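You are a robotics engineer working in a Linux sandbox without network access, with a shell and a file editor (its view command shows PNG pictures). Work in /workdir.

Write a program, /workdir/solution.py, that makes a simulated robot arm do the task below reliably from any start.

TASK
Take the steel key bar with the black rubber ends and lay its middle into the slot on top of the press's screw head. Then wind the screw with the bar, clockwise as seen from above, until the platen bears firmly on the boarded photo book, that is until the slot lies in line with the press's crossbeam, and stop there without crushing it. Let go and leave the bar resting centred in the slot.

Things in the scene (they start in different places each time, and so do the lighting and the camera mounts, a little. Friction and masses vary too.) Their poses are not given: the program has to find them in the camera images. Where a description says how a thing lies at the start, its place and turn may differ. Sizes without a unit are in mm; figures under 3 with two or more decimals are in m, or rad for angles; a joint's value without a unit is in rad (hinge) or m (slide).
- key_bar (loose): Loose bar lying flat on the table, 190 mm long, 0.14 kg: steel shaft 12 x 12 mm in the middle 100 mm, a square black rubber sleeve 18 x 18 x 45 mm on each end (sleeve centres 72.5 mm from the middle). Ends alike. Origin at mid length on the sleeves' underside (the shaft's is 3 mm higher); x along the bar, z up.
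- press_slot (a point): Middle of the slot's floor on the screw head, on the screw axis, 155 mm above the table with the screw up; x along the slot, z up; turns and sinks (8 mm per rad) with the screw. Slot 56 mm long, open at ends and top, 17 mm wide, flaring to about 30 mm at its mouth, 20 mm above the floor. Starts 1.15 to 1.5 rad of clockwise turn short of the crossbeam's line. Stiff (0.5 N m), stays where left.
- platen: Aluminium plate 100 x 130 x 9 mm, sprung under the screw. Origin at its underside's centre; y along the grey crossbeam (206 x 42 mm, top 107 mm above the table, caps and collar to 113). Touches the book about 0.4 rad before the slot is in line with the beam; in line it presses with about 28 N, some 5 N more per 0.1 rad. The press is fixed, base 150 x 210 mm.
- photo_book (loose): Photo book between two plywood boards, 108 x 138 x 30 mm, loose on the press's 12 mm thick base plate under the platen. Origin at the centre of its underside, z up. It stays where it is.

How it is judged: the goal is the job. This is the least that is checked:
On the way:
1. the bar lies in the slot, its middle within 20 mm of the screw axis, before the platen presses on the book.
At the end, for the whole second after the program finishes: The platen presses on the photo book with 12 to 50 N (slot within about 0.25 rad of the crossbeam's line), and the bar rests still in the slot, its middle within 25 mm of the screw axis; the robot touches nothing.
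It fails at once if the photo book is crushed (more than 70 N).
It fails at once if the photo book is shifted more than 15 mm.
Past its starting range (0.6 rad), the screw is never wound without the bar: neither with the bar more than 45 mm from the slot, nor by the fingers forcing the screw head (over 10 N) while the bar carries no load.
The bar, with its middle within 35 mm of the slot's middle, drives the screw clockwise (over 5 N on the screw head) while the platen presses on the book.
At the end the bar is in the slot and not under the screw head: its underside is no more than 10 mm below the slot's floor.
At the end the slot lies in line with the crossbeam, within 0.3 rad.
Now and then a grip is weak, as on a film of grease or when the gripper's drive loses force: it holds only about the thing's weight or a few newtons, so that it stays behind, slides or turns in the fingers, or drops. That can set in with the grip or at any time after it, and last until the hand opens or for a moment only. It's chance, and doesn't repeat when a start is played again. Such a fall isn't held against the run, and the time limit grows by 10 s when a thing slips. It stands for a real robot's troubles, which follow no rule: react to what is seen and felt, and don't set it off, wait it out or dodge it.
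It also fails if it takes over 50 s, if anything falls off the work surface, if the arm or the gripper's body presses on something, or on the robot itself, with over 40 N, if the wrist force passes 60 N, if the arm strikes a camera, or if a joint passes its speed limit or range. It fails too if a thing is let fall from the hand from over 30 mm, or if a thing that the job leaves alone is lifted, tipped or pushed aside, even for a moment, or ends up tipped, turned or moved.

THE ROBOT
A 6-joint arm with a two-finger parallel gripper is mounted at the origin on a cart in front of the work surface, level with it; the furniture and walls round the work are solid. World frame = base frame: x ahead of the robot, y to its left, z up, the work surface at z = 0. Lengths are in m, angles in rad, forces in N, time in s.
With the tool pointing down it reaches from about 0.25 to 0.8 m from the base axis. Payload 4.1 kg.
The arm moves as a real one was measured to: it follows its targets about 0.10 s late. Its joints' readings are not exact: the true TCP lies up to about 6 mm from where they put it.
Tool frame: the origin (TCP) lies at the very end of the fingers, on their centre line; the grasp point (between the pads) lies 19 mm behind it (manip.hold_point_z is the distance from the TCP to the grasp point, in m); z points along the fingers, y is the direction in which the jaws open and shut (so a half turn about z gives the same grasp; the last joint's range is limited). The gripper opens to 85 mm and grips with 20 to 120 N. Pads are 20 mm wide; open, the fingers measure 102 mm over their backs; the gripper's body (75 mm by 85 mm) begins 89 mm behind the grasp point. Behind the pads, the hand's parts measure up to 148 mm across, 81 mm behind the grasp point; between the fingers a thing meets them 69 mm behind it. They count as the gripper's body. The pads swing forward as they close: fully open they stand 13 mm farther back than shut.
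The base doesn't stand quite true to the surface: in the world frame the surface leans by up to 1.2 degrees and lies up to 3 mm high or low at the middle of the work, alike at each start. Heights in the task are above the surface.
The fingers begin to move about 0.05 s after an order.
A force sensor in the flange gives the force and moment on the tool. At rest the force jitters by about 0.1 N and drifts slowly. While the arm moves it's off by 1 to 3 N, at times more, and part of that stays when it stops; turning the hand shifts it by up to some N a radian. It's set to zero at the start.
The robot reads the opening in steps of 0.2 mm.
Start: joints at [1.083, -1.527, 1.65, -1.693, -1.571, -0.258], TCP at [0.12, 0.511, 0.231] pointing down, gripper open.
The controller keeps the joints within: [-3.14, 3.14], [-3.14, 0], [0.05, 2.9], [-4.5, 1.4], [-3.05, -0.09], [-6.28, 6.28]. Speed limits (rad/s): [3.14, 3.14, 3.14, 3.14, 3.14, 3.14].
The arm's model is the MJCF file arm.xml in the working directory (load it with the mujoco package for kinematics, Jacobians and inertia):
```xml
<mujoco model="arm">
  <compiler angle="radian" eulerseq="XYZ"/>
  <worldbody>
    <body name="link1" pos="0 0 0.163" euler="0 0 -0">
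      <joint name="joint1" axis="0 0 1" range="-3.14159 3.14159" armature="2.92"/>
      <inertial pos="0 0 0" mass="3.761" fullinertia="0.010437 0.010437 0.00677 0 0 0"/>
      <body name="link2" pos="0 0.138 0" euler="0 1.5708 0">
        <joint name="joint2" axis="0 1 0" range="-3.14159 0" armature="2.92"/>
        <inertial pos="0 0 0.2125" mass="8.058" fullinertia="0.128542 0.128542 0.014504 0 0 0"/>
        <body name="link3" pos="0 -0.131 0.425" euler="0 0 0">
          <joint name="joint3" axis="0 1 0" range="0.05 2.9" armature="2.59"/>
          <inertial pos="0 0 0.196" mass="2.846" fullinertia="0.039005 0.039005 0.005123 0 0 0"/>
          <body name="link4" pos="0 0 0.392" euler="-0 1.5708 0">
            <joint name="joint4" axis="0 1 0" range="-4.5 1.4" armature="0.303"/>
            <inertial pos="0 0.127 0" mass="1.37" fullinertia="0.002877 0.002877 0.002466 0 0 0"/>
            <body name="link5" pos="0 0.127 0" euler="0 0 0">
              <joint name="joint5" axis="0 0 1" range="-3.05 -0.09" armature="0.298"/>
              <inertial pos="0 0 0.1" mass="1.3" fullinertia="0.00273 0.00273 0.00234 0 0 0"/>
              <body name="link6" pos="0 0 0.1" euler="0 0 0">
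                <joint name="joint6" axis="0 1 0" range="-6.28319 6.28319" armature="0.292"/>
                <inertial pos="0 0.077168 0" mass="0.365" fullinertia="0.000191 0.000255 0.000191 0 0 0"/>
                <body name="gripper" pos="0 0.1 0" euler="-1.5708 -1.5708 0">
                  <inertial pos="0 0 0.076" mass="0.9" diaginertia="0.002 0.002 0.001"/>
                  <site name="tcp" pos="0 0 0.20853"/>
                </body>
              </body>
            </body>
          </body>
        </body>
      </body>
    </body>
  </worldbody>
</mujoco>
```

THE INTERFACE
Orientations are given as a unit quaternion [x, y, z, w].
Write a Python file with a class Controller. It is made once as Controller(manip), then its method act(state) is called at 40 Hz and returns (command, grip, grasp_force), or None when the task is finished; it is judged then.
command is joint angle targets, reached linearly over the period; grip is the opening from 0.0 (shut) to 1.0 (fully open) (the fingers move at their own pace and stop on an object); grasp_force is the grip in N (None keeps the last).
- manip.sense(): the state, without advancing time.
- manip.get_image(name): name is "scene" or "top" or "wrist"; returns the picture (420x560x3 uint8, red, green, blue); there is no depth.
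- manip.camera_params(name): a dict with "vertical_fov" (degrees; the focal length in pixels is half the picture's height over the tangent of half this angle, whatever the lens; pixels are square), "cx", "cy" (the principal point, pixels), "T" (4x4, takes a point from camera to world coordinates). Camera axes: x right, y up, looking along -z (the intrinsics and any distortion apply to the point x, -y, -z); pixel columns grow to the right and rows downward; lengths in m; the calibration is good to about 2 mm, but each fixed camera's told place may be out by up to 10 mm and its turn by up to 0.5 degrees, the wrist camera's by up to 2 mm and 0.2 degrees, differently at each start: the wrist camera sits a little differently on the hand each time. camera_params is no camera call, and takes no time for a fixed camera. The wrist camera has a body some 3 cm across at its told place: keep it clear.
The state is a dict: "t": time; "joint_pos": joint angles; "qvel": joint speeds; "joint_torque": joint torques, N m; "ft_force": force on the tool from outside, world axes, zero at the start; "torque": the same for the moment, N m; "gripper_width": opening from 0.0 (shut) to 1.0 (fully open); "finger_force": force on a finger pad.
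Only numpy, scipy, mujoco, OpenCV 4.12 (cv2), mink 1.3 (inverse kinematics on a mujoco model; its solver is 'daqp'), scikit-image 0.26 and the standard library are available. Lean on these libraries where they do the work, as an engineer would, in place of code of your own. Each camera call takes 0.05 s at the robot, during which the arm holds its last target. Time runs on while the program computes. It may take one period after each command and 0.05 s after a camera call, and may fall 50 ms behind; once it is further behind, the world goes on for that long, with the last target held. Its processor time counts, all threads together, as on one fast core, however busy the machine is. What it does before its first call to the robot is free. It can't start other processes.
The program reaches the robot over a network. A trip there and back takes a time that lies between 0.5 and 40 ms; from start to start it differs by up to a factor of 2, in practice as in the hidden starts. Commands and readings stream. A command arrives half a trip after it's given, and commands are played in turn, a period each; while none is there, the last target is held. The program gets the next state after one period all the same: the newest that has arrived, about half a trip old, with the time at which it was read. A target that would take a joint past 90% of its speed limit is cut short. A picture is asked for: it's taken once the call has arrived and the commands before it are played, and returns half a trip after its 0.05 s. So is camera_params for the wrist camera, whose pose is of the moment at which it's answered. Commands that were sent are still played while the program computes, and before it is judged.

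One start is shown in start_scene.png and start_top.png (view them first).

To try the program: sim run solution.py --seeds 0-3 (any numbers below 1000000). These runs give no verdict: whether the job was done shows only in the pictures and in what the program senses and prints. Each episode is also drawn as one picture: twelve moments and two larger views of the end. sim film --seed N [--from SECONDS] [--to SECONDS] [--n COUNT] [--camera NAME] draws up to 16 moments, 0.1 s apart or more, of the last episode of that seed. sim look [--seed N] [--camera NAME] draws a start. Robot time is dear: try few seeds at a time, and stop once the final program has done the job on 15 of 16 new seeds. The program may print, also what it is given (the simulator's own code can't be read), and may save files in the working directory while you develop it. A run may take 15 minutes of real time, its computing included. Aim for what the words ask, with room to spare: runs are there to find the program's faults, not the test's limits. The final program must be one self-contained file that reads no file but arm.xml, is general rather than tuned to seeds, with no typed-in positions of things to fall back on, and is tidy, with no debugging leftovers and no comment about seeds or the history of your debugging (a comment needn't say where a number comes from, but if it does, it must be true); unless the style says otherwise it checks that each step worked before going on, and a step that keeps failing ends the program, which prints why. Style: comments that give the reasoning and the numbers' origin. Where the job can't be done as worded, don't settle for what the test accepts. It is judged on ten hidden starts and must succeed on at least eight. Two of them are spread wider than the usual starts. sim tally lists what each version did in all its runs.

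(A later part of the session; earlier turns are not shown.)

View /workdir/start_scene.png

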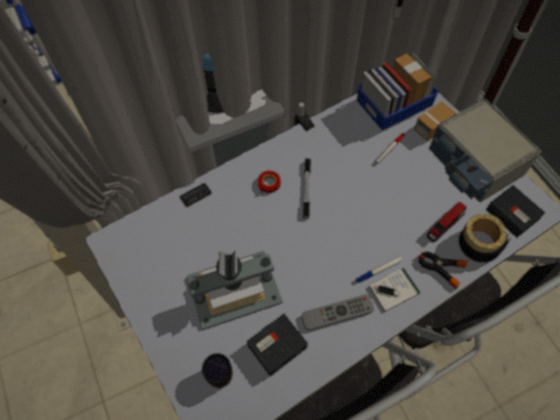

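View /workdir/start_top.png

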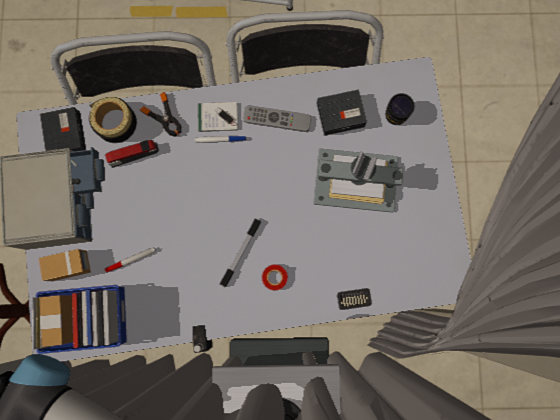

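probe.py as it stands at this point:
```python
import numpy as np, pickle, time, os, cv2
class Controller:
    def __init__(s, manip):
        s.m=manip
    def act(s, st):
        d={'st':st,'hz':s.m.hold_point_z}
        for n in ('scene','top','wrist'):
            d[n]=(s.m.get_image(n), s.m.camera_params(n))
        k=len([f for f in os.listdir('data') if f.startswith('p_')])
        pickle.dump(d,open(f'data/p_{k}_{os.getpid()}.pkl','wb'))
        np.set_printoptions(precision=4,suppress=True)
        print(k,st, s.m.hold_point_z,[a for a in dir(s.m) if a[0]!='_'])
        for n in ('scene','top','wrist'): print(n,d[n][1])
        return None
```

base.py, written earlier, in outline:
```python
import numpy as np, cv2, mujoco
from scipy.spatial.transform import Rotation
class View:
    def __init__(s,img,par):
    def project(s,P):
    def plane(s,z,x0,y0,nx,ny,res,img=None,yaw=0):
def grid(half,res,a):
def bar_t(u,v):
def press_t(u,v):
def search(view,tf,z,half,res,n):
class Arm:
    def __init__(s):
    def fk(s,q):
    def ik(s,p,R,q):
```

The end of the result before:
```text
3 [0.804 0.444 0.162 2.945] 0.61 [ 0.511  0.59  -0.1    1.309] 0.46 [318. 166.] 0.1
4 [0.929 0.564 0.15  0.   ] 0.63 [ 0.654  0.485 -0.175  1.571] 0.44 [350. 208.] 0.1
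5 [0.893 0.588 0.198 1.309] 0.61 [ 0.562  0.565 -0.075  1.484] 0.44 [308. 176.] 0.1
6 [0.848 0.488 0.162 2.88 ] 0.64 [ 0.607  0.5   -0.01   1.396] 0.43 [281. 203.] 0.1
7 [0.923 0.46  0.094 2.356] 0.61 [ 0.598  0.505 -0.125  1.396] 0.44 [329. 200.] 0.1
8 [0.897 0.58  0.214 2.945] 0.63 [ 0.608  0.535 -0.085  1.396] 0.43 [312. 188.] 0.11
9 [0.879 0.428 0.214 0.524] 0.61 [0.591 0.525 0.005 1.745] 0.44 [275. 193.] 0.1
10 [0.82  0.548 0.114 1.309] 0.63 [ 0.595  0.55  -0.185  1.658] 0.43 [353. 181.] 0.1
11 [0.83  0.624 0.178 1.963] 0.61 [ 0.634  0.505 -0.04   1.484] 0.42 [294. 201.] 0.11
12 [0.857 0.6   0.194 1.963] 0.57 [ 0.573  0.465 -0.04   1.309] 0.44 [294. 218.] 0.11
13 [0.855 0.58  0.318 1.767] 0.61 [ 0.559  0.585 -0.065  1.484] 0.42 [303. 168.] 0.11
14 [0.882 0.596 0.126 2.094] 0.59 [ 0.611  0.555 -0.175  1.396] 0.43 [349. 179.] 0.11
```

```bash
cd /workdir; cat base.py > probe.py; cat >> probe.py <<'E'
import pickle,os,time
class Controller:
    def __init__(s,manip):
        s.m=manip; s.arm=Arm(); s.g=s.run(); s.grip=1.; s.log=[]; s.shots=[]
    def act(s,st):
        s.st=st; s.log.append(st)
        return next(s.g,None)
    def move(s,p,yaw,T):
        p0,y0=s.p,s.yaw; n=int(T/DT)
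        for i in range(1,n+1):
            t=i/n; k=t**3*(10-15*t+6*t*t); s.p=p0+k*(np.array(p)-p0); s.yaw=y0+k*(yaw-y0)
            s.q=s.arm.ik(s.p,down(s.yaw),s.q); yield s.q,s.grip,None
    def wait(s,T):
        for i in range(int(T/DT)): yield s.q,s.grip,None
    def shot(s,n,tag):
        im=s.m.get_image(n); par=s.m.camera_params(n); s.shots.append((tag,n,im,par,s.st)); return View(im,par)
    def run(s):
        s.q=s.st['joint_pos'].copy(); s.p,R=s.arm.fk(s.q); s.yaw=np.arctan2(R[1,0],R[0,0])
        v=s.shot('top','top'); s.shot('scene','scene')
        b=search(v,bar_t,.018,.115,.004,48)[0]; r=search(v,press_t,.11,.16,.005,36)[0]
        print(b,r)
        yield from s.move(s.p+[0.03,0,.07],s.yaw,.6)
        a=(b[3]+np.pi/2)%np.pi-np.pi/2; u=np.array([np.cos(a),np.sin(a)])
        yield from s.move([*(np.array(b[1:3])-.04*u),.28],a,2)
        yield from s.move([*(np.array(b[1:3])-.04*u),.10],a,1)
        yield from s.wait(.4); s.shot('wrist','bar')
        yield from s.move([*(np.array(b[1:3])-.04*u),.28],a,1)
        c=np.array(r[1:3]); a=r[3]+1.33-np.pi
        for k,(da,off,z) in enumerate([(0,.03,.28),(0,.065,.21),(-1.33,.065,.21),(1.57,.065,.21)]):
            u=np.array([np.cos(a+da),np.sin(a+da)])
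            yield from s.move([*(c-off*u),z],a+da,[2,1,1.5,2.5][k])
            yield from s.wait(.4); s.shot('wrist','press%d'%k)
        s.shot('top','top2')
        pickle.dump((s.shots,s.log),open(f'data/w_{int(b[1]*1000)}_{int(r[1]*1000)}.pkl','wb'))
E
sim run probe.py --seeds 0-2; ls data pics
python - <<'E'
import pickle,glob,cv2,numpy as np
rows=[]
for f in sorted(glob.glob('data/w_*')):
    sh,_=pickle.load(open(f,'rb'))
    rows.append(np.vstack([x[2][...,::-1] for x in sh if x[0] in('bar','press0','press1','press2')]))
cv2.imwrite('m.png',np.hstack(rows))
E
```

View /workdir/m.png

```text
seed 0: ran (15.46 s, 0.14 s of it while the program computed)
  peaks (forces smoothed over 0.04 s; joint_speed as a share of its limit): {'wrist_N': 1.43, 'joint_speed': 0.74}
  printed:
    (0.9397953152656555, 0.552, 0.10999999999999999, np.float64(0.19634954084936207)) (0.5715877413749695, 0.59, -0.14, np.float64(1.308996938995747))
seed 1: ran (15.51 s, 0.13 s of it while the program computed)
  peaks (forces smoothed over 0.04 s; joint_speed as a share of its limit): {'wrist_N': 1.43, 'joint_speed': 0.74}
  printed:
    (0.8650227785110474, 0.592, 0.238, np.float64(3.010692959690218)) (0.6236026883125305, 0.56, 0.010000000000000009, np.float64(1.7453292519943295))
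seed 2: ran (15.47 s, 0.15 s of it while the program computed)
  peaks (forces smoothed over 0.04 s; joint_speed as a share of its limit): {'wrist_N': 1.43, 'joint_speed': 0.73}
  printed:
    (0.8331557512283325, 0.472, 0.16600000000000004, np.float64(2.8797932657906435)) (0.5094258189201355, 0.615, -0.10499999999999998, np.float64(1.3962634015954636))
seed 0 drawn, picture: /workdir/pics/film_5_0.png
seed 1 drawn, picture: /workdir/pics/film_5_1.png
seed 2 drawn, picture: /workdir/pics/film_5_2.png
3 run
data:
p_0_938.pkl
p_1_937.pkl
w_472_615.pkl
w_552_590.pkl
w_592_560.pkl

pics:
film_5_0.png
film_5_1.png
film_5_2.png
look_1.png
look_10.png
look_11.png
look_12.png
look_13.png
look_14.png
look_2.png
look_3.png
look_4.png
look_5.png
look_6.png
look_7.png
look_8.png
look_9.png
```

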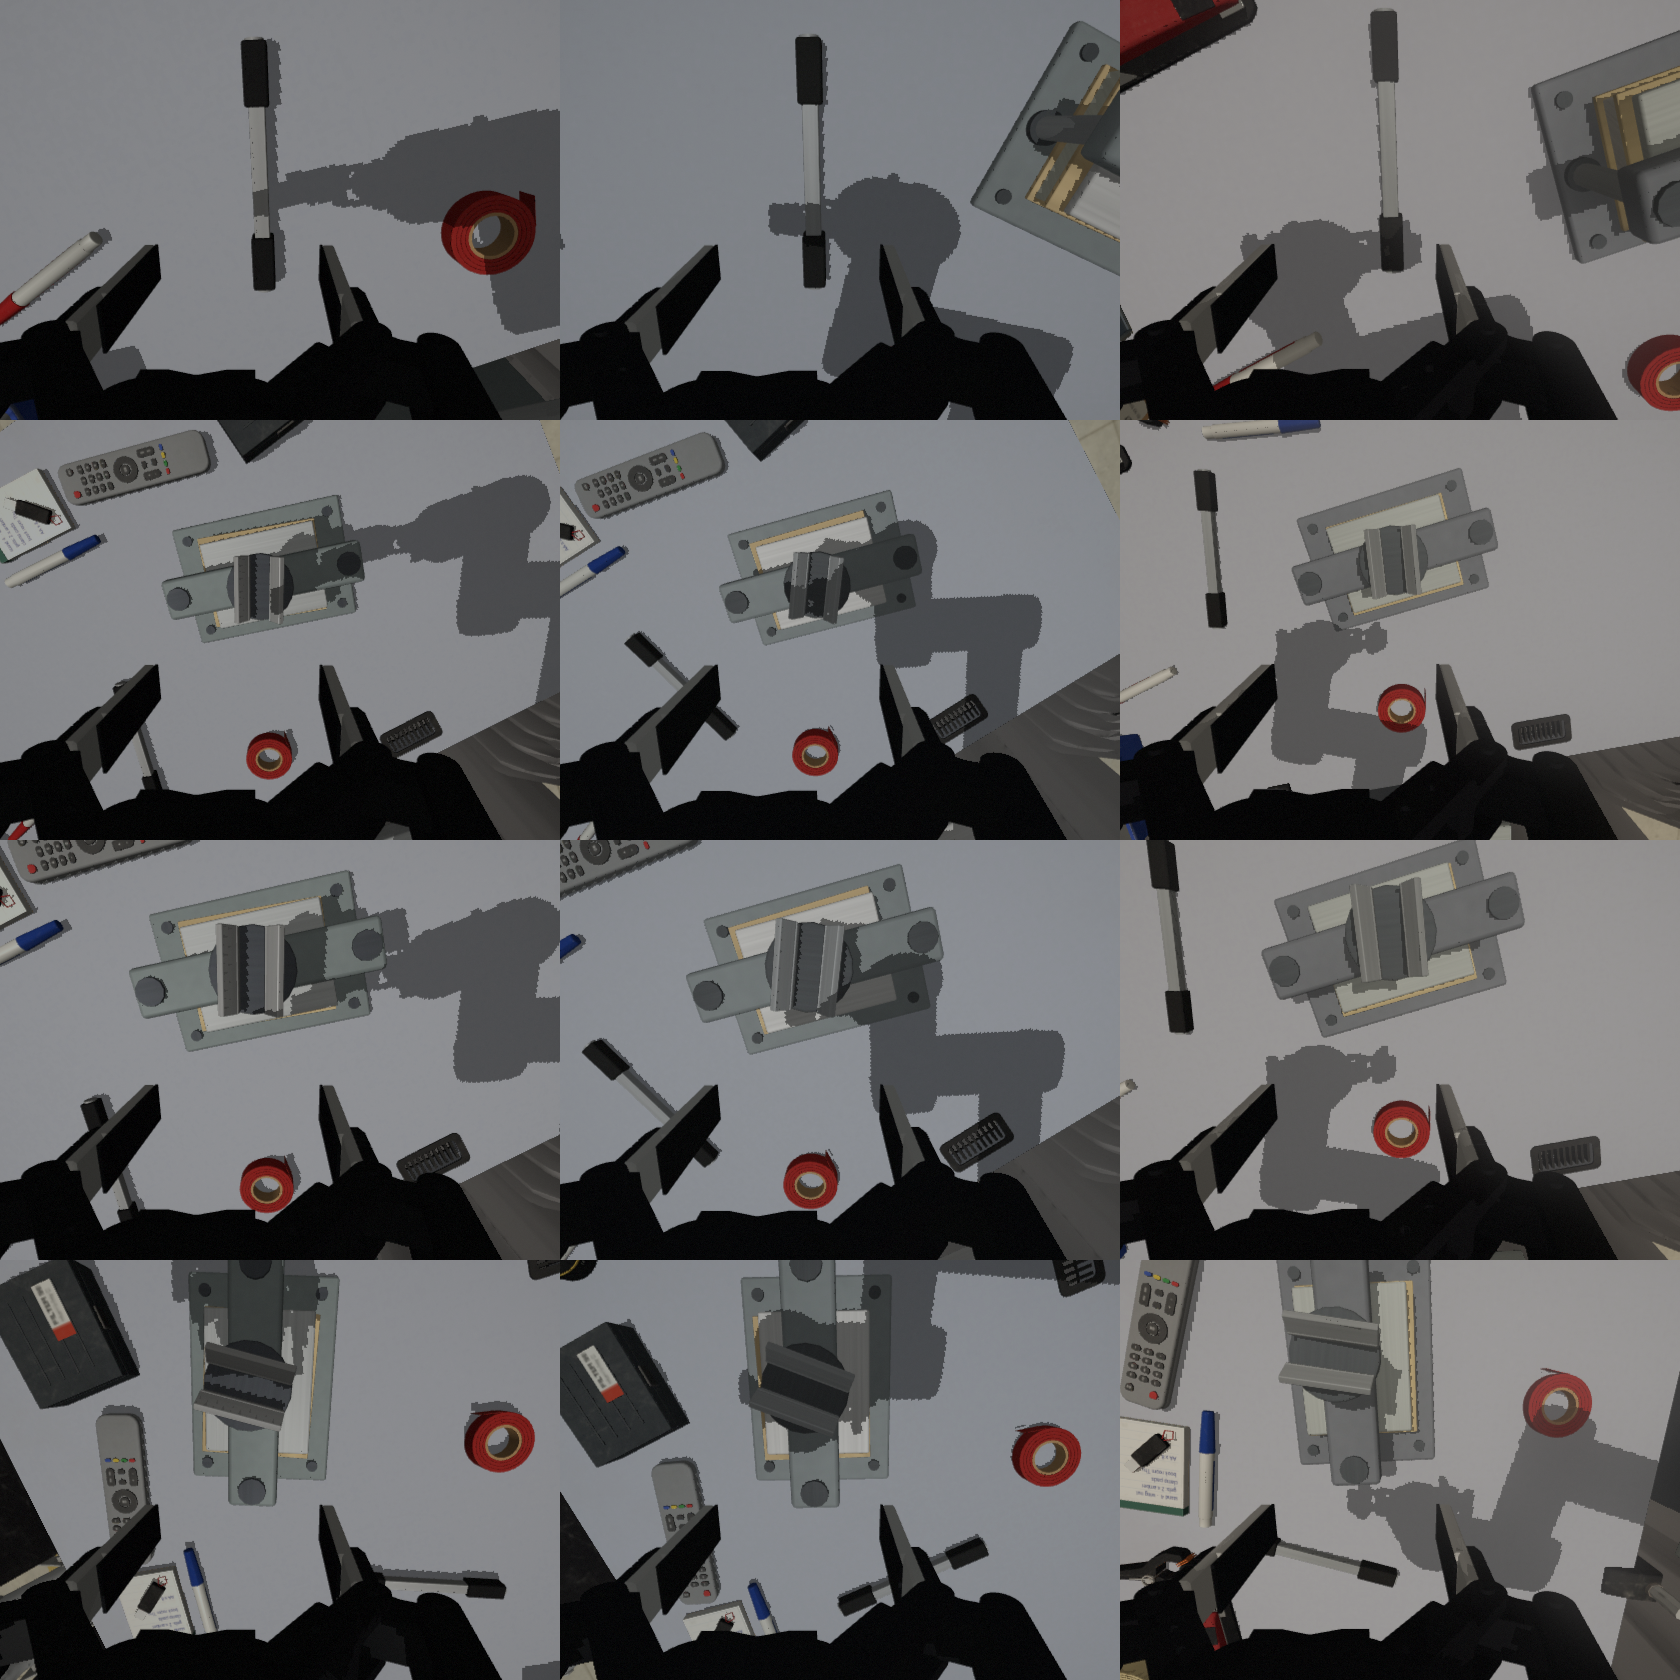

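```bash
cd /workdir; cat > t2.py <<'E'
from base import *
import pickle,glob
rows=[]
for f in sorted(glob.glob('data/w_*')):
    sh,_=pickle.load(open(f,'rb'))
    v=View(*sh[0][2:4]); r=search(v,press_t,.11,.16,.005,36)[0]
    row=[]
    for x in sh:
        if x[0] in('press1','press2','press3'):
            v=View(x[2],x[3]); im=v.plane(.175,r[1]-.06,r[2]-.06,600,600,.0002,img=v.img)
            im=np.clip(im*1.7,0,255).astype(np.uint8)
            for k in range(0,600,50): im[k,:10]=im[:10,k]=(255,0,0)
            row.append(im[...,::-1])
    rows.append(np.hstack(row))
cv2.imwrite('m.png',np.vstack(rows))
E
python t2.py
```

View /workdir/m.png

View /workdir/pics/film_5_1.png

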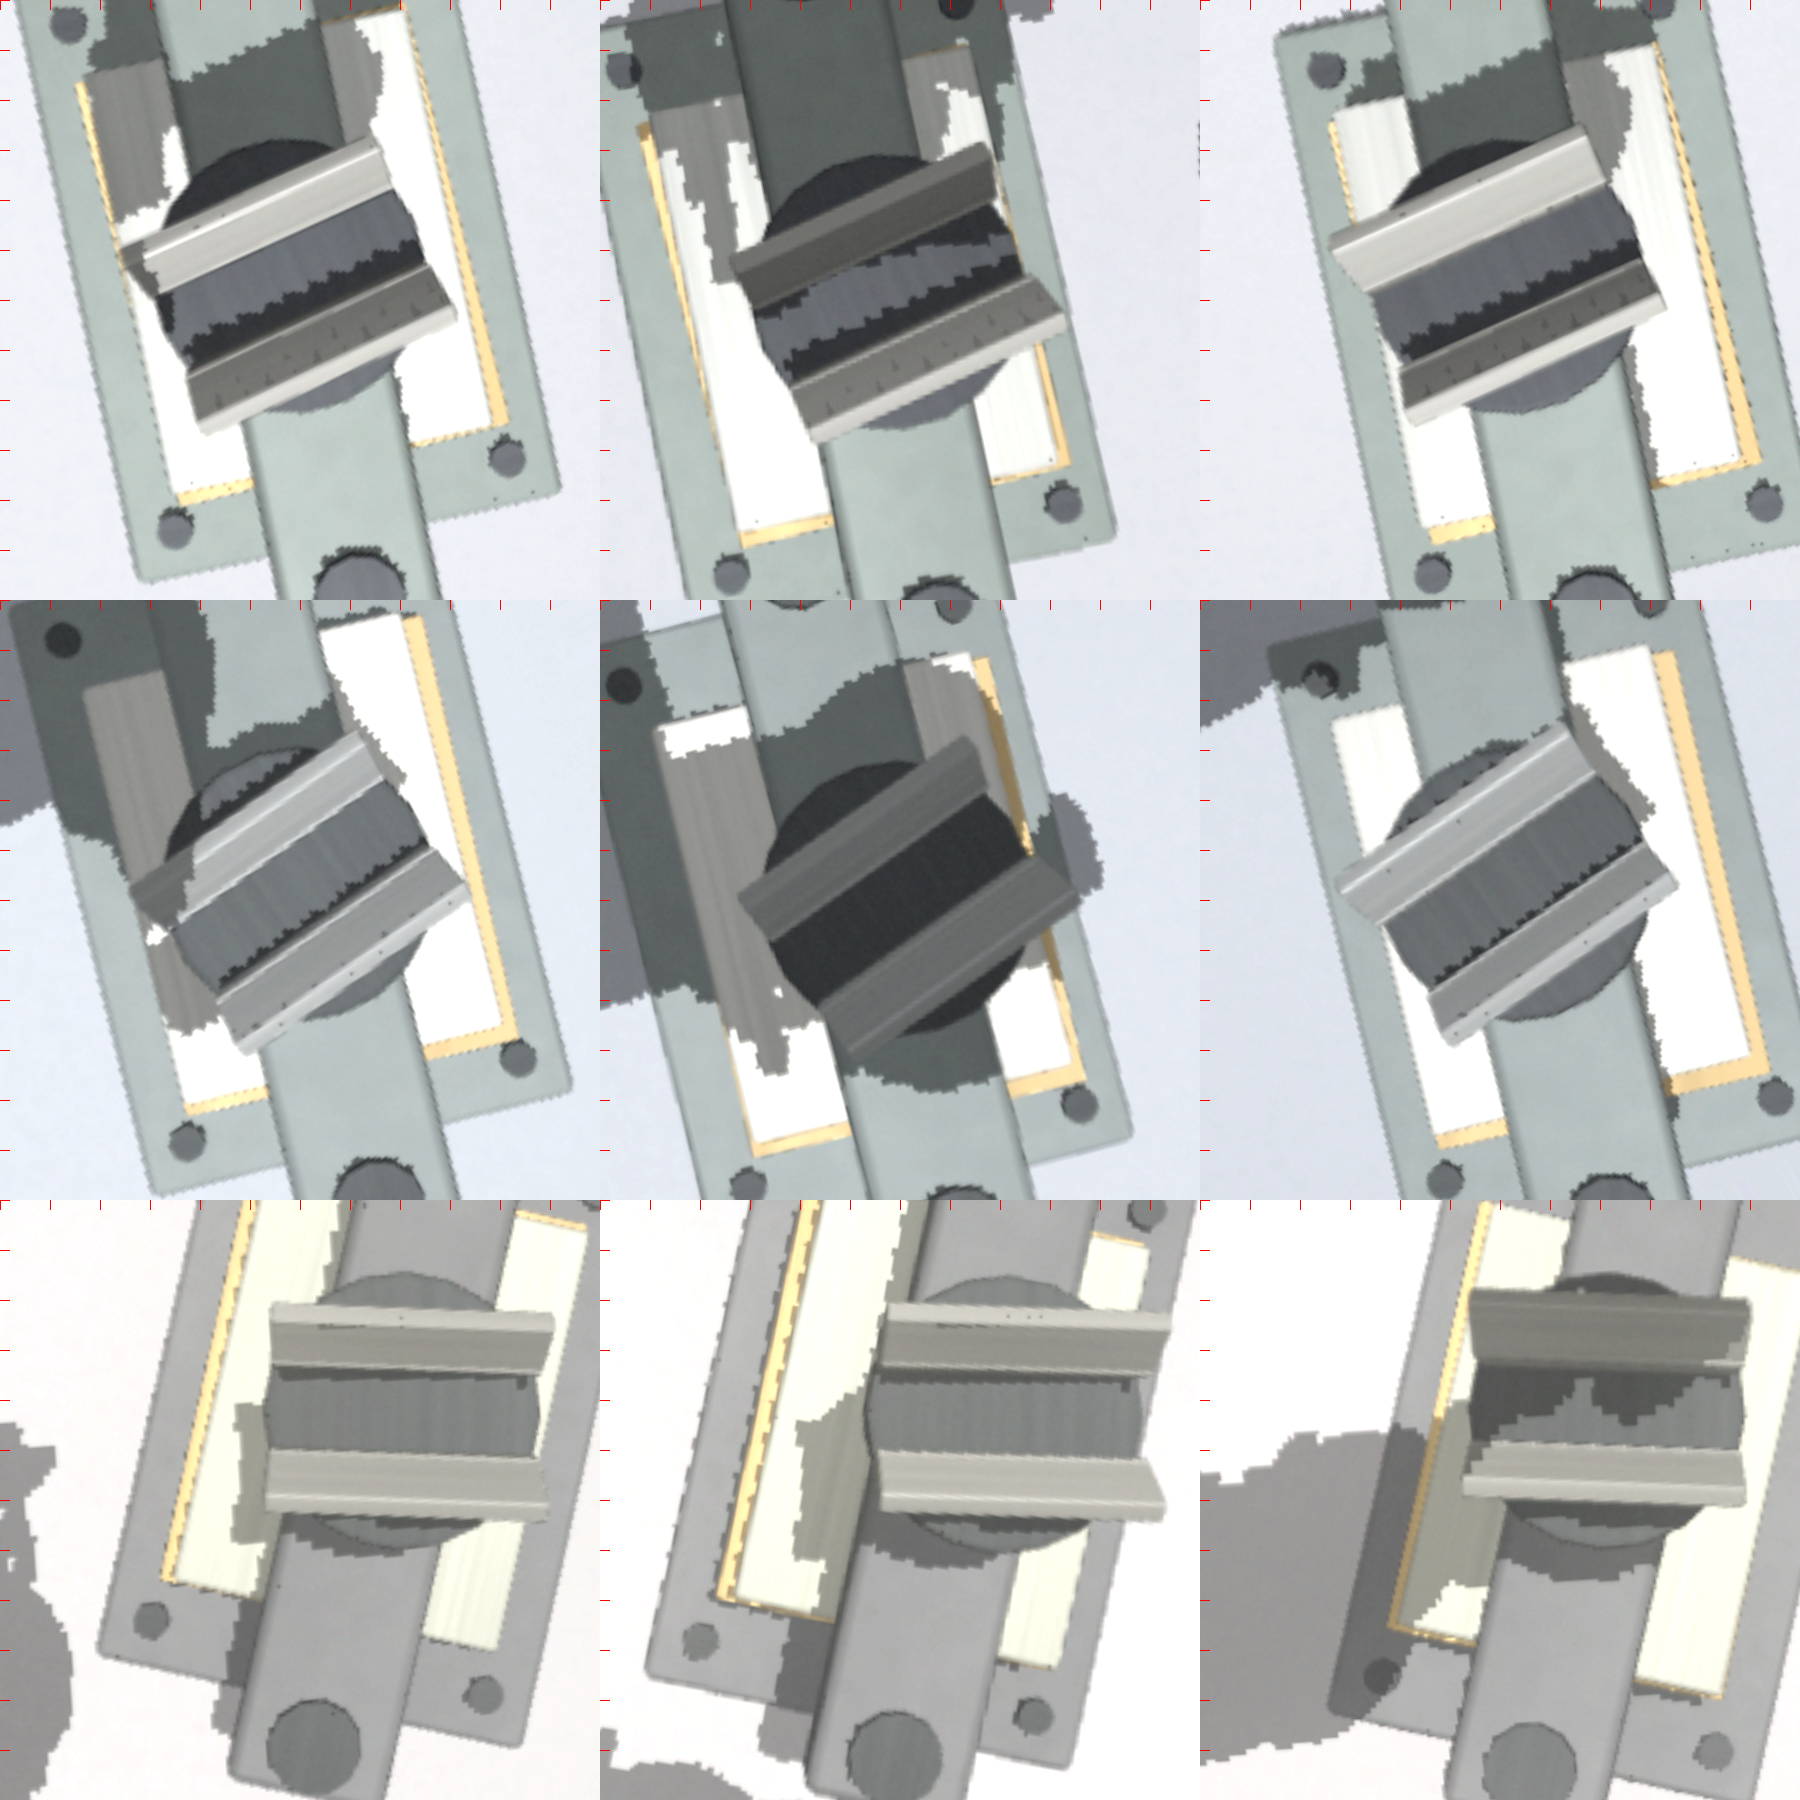

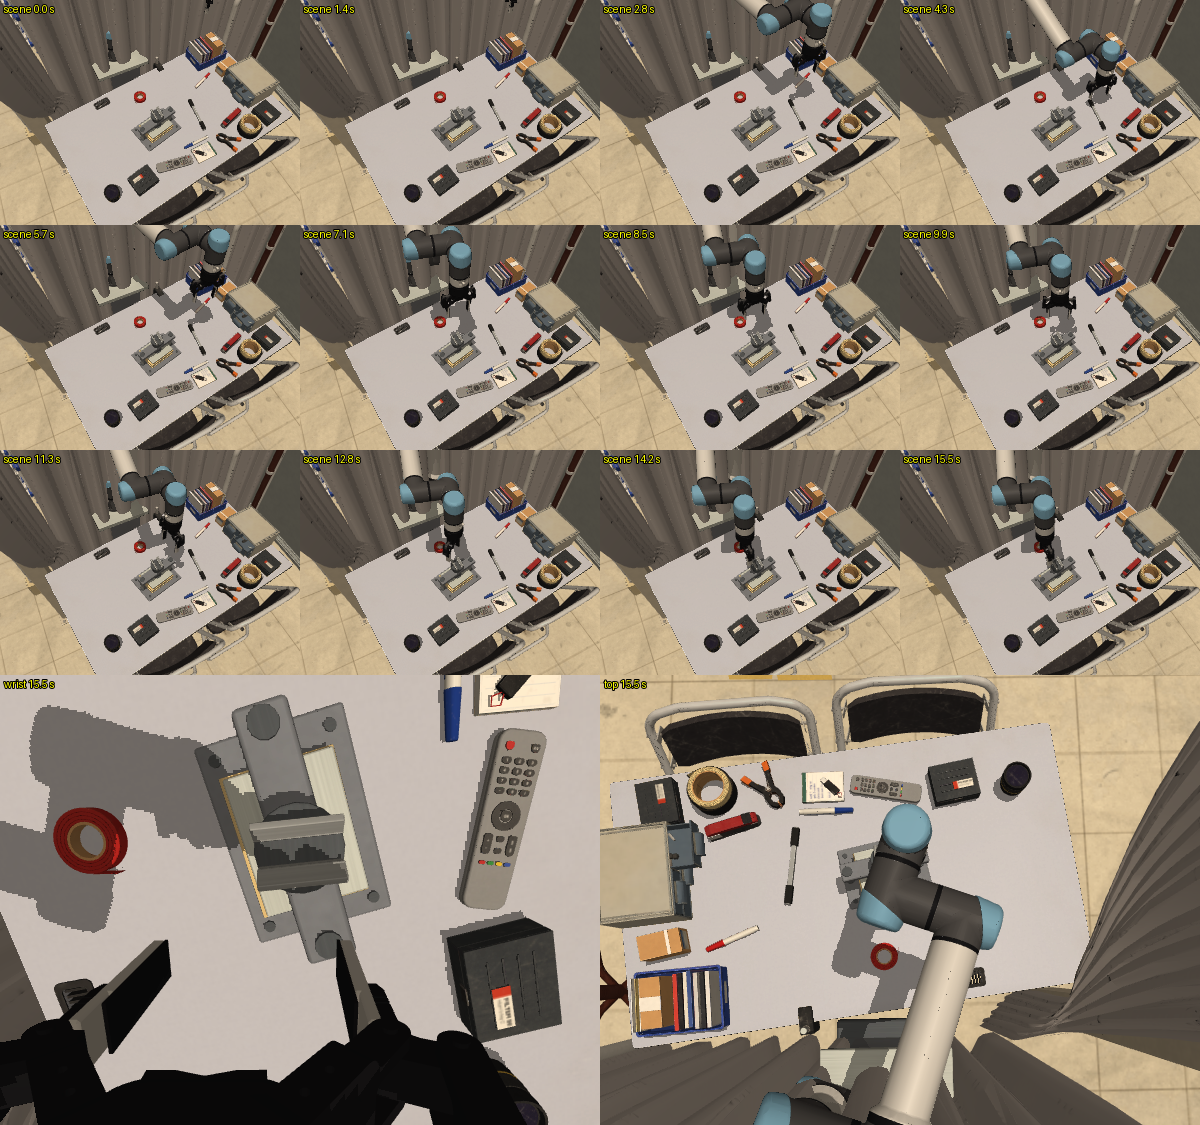

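```bash
cd /workdir; cat > vis.py <<'E'
from base import *
from scipy.optimize import least_squares
from functools import cached_property
def line(a,b,out,sign=0,step=.005):
    a,b=np.array(a,float),np.array(b,float); n=max(2,round(np.linalg.norm(b-a)/step))
    k=(np.arange(n)[:,None]+.5)/n
    return np.c_[a+k*(b-a),np.tile((b-a)/np.linalg.norm(b-a),(n,1)),np.tile(out,(n,1)),[sign]*n]
def arc(x,y,z,r,a0=0,a1=2*np.pi,n=12,sign=0):
    a=a0+(np.arange(n)+.5)/n*(a1-a0); c,s,o=np.cos(a),np.sin(a),np.zeros(n)
    return np.c_[x+r*c,y+r*s,z+o,-s,c,o,c,s,o,sign+o]
def rz(a):
    c,s=np.cos(a),np.sin(a); return np.array([[c,-s,0],[s,c,0],[0,0,1.]])
def placed(E,R,p):
    return np.c_[E[:,:3]@R.T+p,E[:,3:6]@R.T,E[:,6:9]@R.T,E[:,9]]
def pix(v,E):
    p=v.project(E[:,:3]); t=v.project(E[:,:3]+1e-3*E[:,3:6])-p; t/=np.linalg.norm(t,axis=1,keepdims=True)
    n=np.c_[-t[:,1],t[:,0]]; n*=np.where(((v.project(E[:,:3]+1e-3*E[:,6:9])-p)*n).sum(1)<0,-1,1)[:,None]
    return p,t,n
def find(v,E,w):
    p,t,n=pix(v,E); s=np.arange(-w-1,w+1.01,.5)
    prof=0
    for k in (-2,-1,0,1,2):
        q=(p[:,None]+s[None,:,None]*n[:,None]+k*t[:,None]).astype(np.float32)
        prof=prof+cv2.remap(v.grey,q[...,0],q[...,1],cv2.INTER_LINEAR,borderMode=cv2.BORDER_REPLICATE)/5
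    g=prof[:,4:]-prof[:,:-4]; s=s[2:-2]
    g=np.where(E[:,9:]==0,abs(g),np.maximum(g*E[:,9:],0))
    peak=np.zeros_like(g); peak[:,1:-1]=g[:,1:-1]*((g[:,1:-1]>=g[:,:-2])&(g[:,1:-1]>g[:,2:]))
    j=np.argmax(peak/(peak+.15)*np.exp(-.5*(s/w)**2),1); i=np.arange(len(p)); j=np.clip(j,1,len(s)-2)
    a,b,c=g[i,j-1],g[i,j],g[i,j+1]; d=s[j]+.25*np.clip((a-c)/np.minimum(a-2*b+c,-1e-6),-1,1)
    ok=(peak[i,j]>.05)&(p>3).all(1)&(p<np.array(v.img.shape[1::-1])-4).all(1)
    return p+d[:,None]*n,n,ok,d
def draw(v,E,k=2,gain=1.6):
    im=cv2.resize(np.clip(v.img*gain,0,255).astype(np.uint8),None,fx=k,fy=k,interpolation=cv2.INTER_CUBIC)[...,::-1].copy()
    for x,y in v.project(E[:,:3]): cv2.circle(im,(int((x+.5)*k),int((y+.5)*k)),1,(0,0,255),-1)
    return im
E
cat > t3.py <<'E'
from vis import *
import pickle,glob
np.set_printoptions(precision=4,suppress=True,linewidth=160)
names='capx capr boltx bolty boltr boltz discr jawy jawz iny inz platz'.split()
D0=np.array([.085,.012,.088,.058,.006,.016,.03,.0205,.173,.0085,.165,.058])
def model(x,D):
    capx,capr,bx,by,br,bz,dr,jy,jz,iy,iz,pz=D
    F=[];H=[]
    for a in(-1,1):
        F+=[arc(a*capx,0,.113,capr,sign=1),line((a*.103,-.016,.107),(a*.103,.016,.107),(a,0,0)),line((-.1,a*.075,.012),(.1,a*.075,.012),(0,a,0),1,.01)]
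        H+=[arc(0,0,.155,dr,a*np.pi/2-.5,a*np.pi/2+.5,6),line((-.027,a*jy,jz),(.027,a*jy,jz),(0,a,0)),line((-.027,a*iy,iz),(.027,a*iy,iz),(0,a,0),1)]
        for b in(-1,1):
            F+=[line((a*.04,b*.021,.107),(a*.1,b*.021,.107),(0,b,0)),arc(a*bx,b*by,bz,br,n=6,sign=1),line((a*.105,b*.04,.012),(a*.105,b*.07,.012),(a,0,0),1)]
            H+=[line((a*.028,b*.011,.168),(a*.028,b*.02,.173),(a,0,0),0,.003)]
    R=Rotation.from_rotvec([x[5],x[6],0]).as_matrix()
    return np.vstack([placed(np.vstack(F),R@rz(x[3]),x[:3]),placed(np.vstack(H),R@rz(x[4]),x[:3])])
rows=[]
for f in sorted(glob.glob('data/w_*')):
    sh,_=pickle.load(open(f,'rb'))
    v=View(*sh[0][2:4]); r=search(v,press_t,.11,.16,.005,36)[0]
    V=[View(x[2],x[3]) for x in sh if x[0].startswith('press')]
    X=[]
    for v in V:
        best=(-1,)
        if not X:
          cand=[np.array([r[1]+dx,r[2]+dy,0,r[3]+da,r[3]+da+1.33,0,0]) for dx in np.arange(-.024,.025,.006) for dy in np.arange(-.024,.025,.006) for da in(-.12,-.06,0,.06,.12)]
          x=max(cand,key=lambda x:find(v,model(x,D0),4)[2].mean())
          x=max([x+[0,0,0,0,d,0,0] for d in np.arange(-.25,.26,.05)],key=lambda x:find(v,model(x,D0),3)[2].mean())
        for w in(8,6,4,3,3):
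            q,n,ok,d=find(v,model(x,D0),w)
            x=least_squares(lambda x:np.r_[((v.project(model(x,D0)[:,:3])-q)*n).sum(1)[ok],x[5:]/.01],x,loss='cauchy',f_scale=w/4).x
        X.append(x)
    z=np.r_[np.ravel(X),D0]; k=len(V)
    for w in(5,4,3,2,2):
        M=[find(v,model(z[7*i:7*i+7],z[7*k:]),w) for i,v in enumerate(V)]
        def res(z): return np.concatenate([np.r_[((v.project(model(z[7*i:7*i+7],z[7*k:])[:,:3])-M[i][0])*M[i][1]).sum(1)[M[i][2]],z[7*i+5:7*i+7]/.01] for i,v in enumerate(V)]+[(z[7*k:]-D0)/.005])
        z=least_squares(res,z,loss='cauchy',f_scale=w/4,max_nfev=8).x
    print(np.array(r));print(z[:7*k].reshape(k,7)); print(dict(zip(names,(z[7*k:]*1000).round(1).tolist())),[m[2].mean().round(2) for m in M])
    rows.append(np.hstack([draw(V[i],model(z[7*i:7*i+7],z[7*k:]),3)[:700,350:1250] for i in(1,3)]))
cv2.imwrite('m.png',np.vstack(rows))
E
time python t3.py
```

View /workdir/m.png

```text
[ 0.5094  0.615  -0.105   1.3963]
[[ 0.6109 -0.108   0.003   1.3612  2.702   0.0047  0.0115]
 [ 0.6108 -0.1075  0.0022  1.3615  2.7116  0.0059  0.0111]
 [ 0.6125 -0.1055  0.0028  1.3617  2.7111  0.0063  0.0102]
 [ 0.6129 -0.1094  0.0023  1.3621  2.711   0.0043  0.0114]]
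{'capx': 87.0, 'capr': 11.9, 'boltx': 87.5, 'bolty': 57.6, 'boltr': 6.4, 'boltz': 15.9, 'discr': 29.5, 'jawy': 20.4, 'jawz': 176.1, 'iny': 8.4, 'inz': 166.8, 'platz': 58.0} [np.float64(0.99), np.float64(0.97), np.float64(0.92), np.float64(0.95)]
[ 0.5716  0.59   -0.14    1.309 ]
[[ 0.5884 -0.1399  0.0025  1.3267  2.5239  0.0117  0.0096]
 [ 0.5884 -0.1397  0.0018  1.3266  2.527   0.0113  0.0086]
 [ 0.5905 -0.1392  0.0028  1.3266  2.528   0.0069  0.0052]
 [ 0.5888 -0.1419  0.0019  1.3262  2.5261  0.0078  0.0151]]
{'capx': 87.3, 'capr': 11.9, 'boltx': 87.7, 'bolty': 57.9, 'boltr': 6.1, 'boltz': 15.7, 'discr': 29.4, 'jawy': 20.4, 'jawz': 175.8, 'iny': 8.3, 'inz': 166.4, 'platz': 58.0} [np.float64(1.0), np.float64(1.0), np.float64(0.92), np.float64(0.93)]
[0.6236 0.56   0.01   1.7453]
[[ 0.5795 -0.0061  0.0032  1.7925  3.1792  0.01    0.0105]
 [ 0.5796 -0.006   0.0028  1.7925  3.1761  0.0098  0.011 ]
 [ 0.5824 -0.0062  0.0042  1.7938  3.1782  0.0087  0.013 ]
 [ 0.5793 -0.0088  0.0029  1.7928  3.1781  0.0092  0.0125]]
{'capx': 87.4, 'capr': 12.0, 'boltx': 87.8, 'bolty': 58.0, 'boltr': 6.4, 'boltz': 15.5, 'discr': 29.4, 'jawy': 20.7, 'jawz': 173.6, 'iny': 8.6, 'inz': 164.4, 'platz': 58.0} [np.float64(0.99), np.float64(0.96), np.float64(0.8), np.float64(0.98)]

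real	0m16.197s
user	0m37.839s
sys	0m0.120s
```

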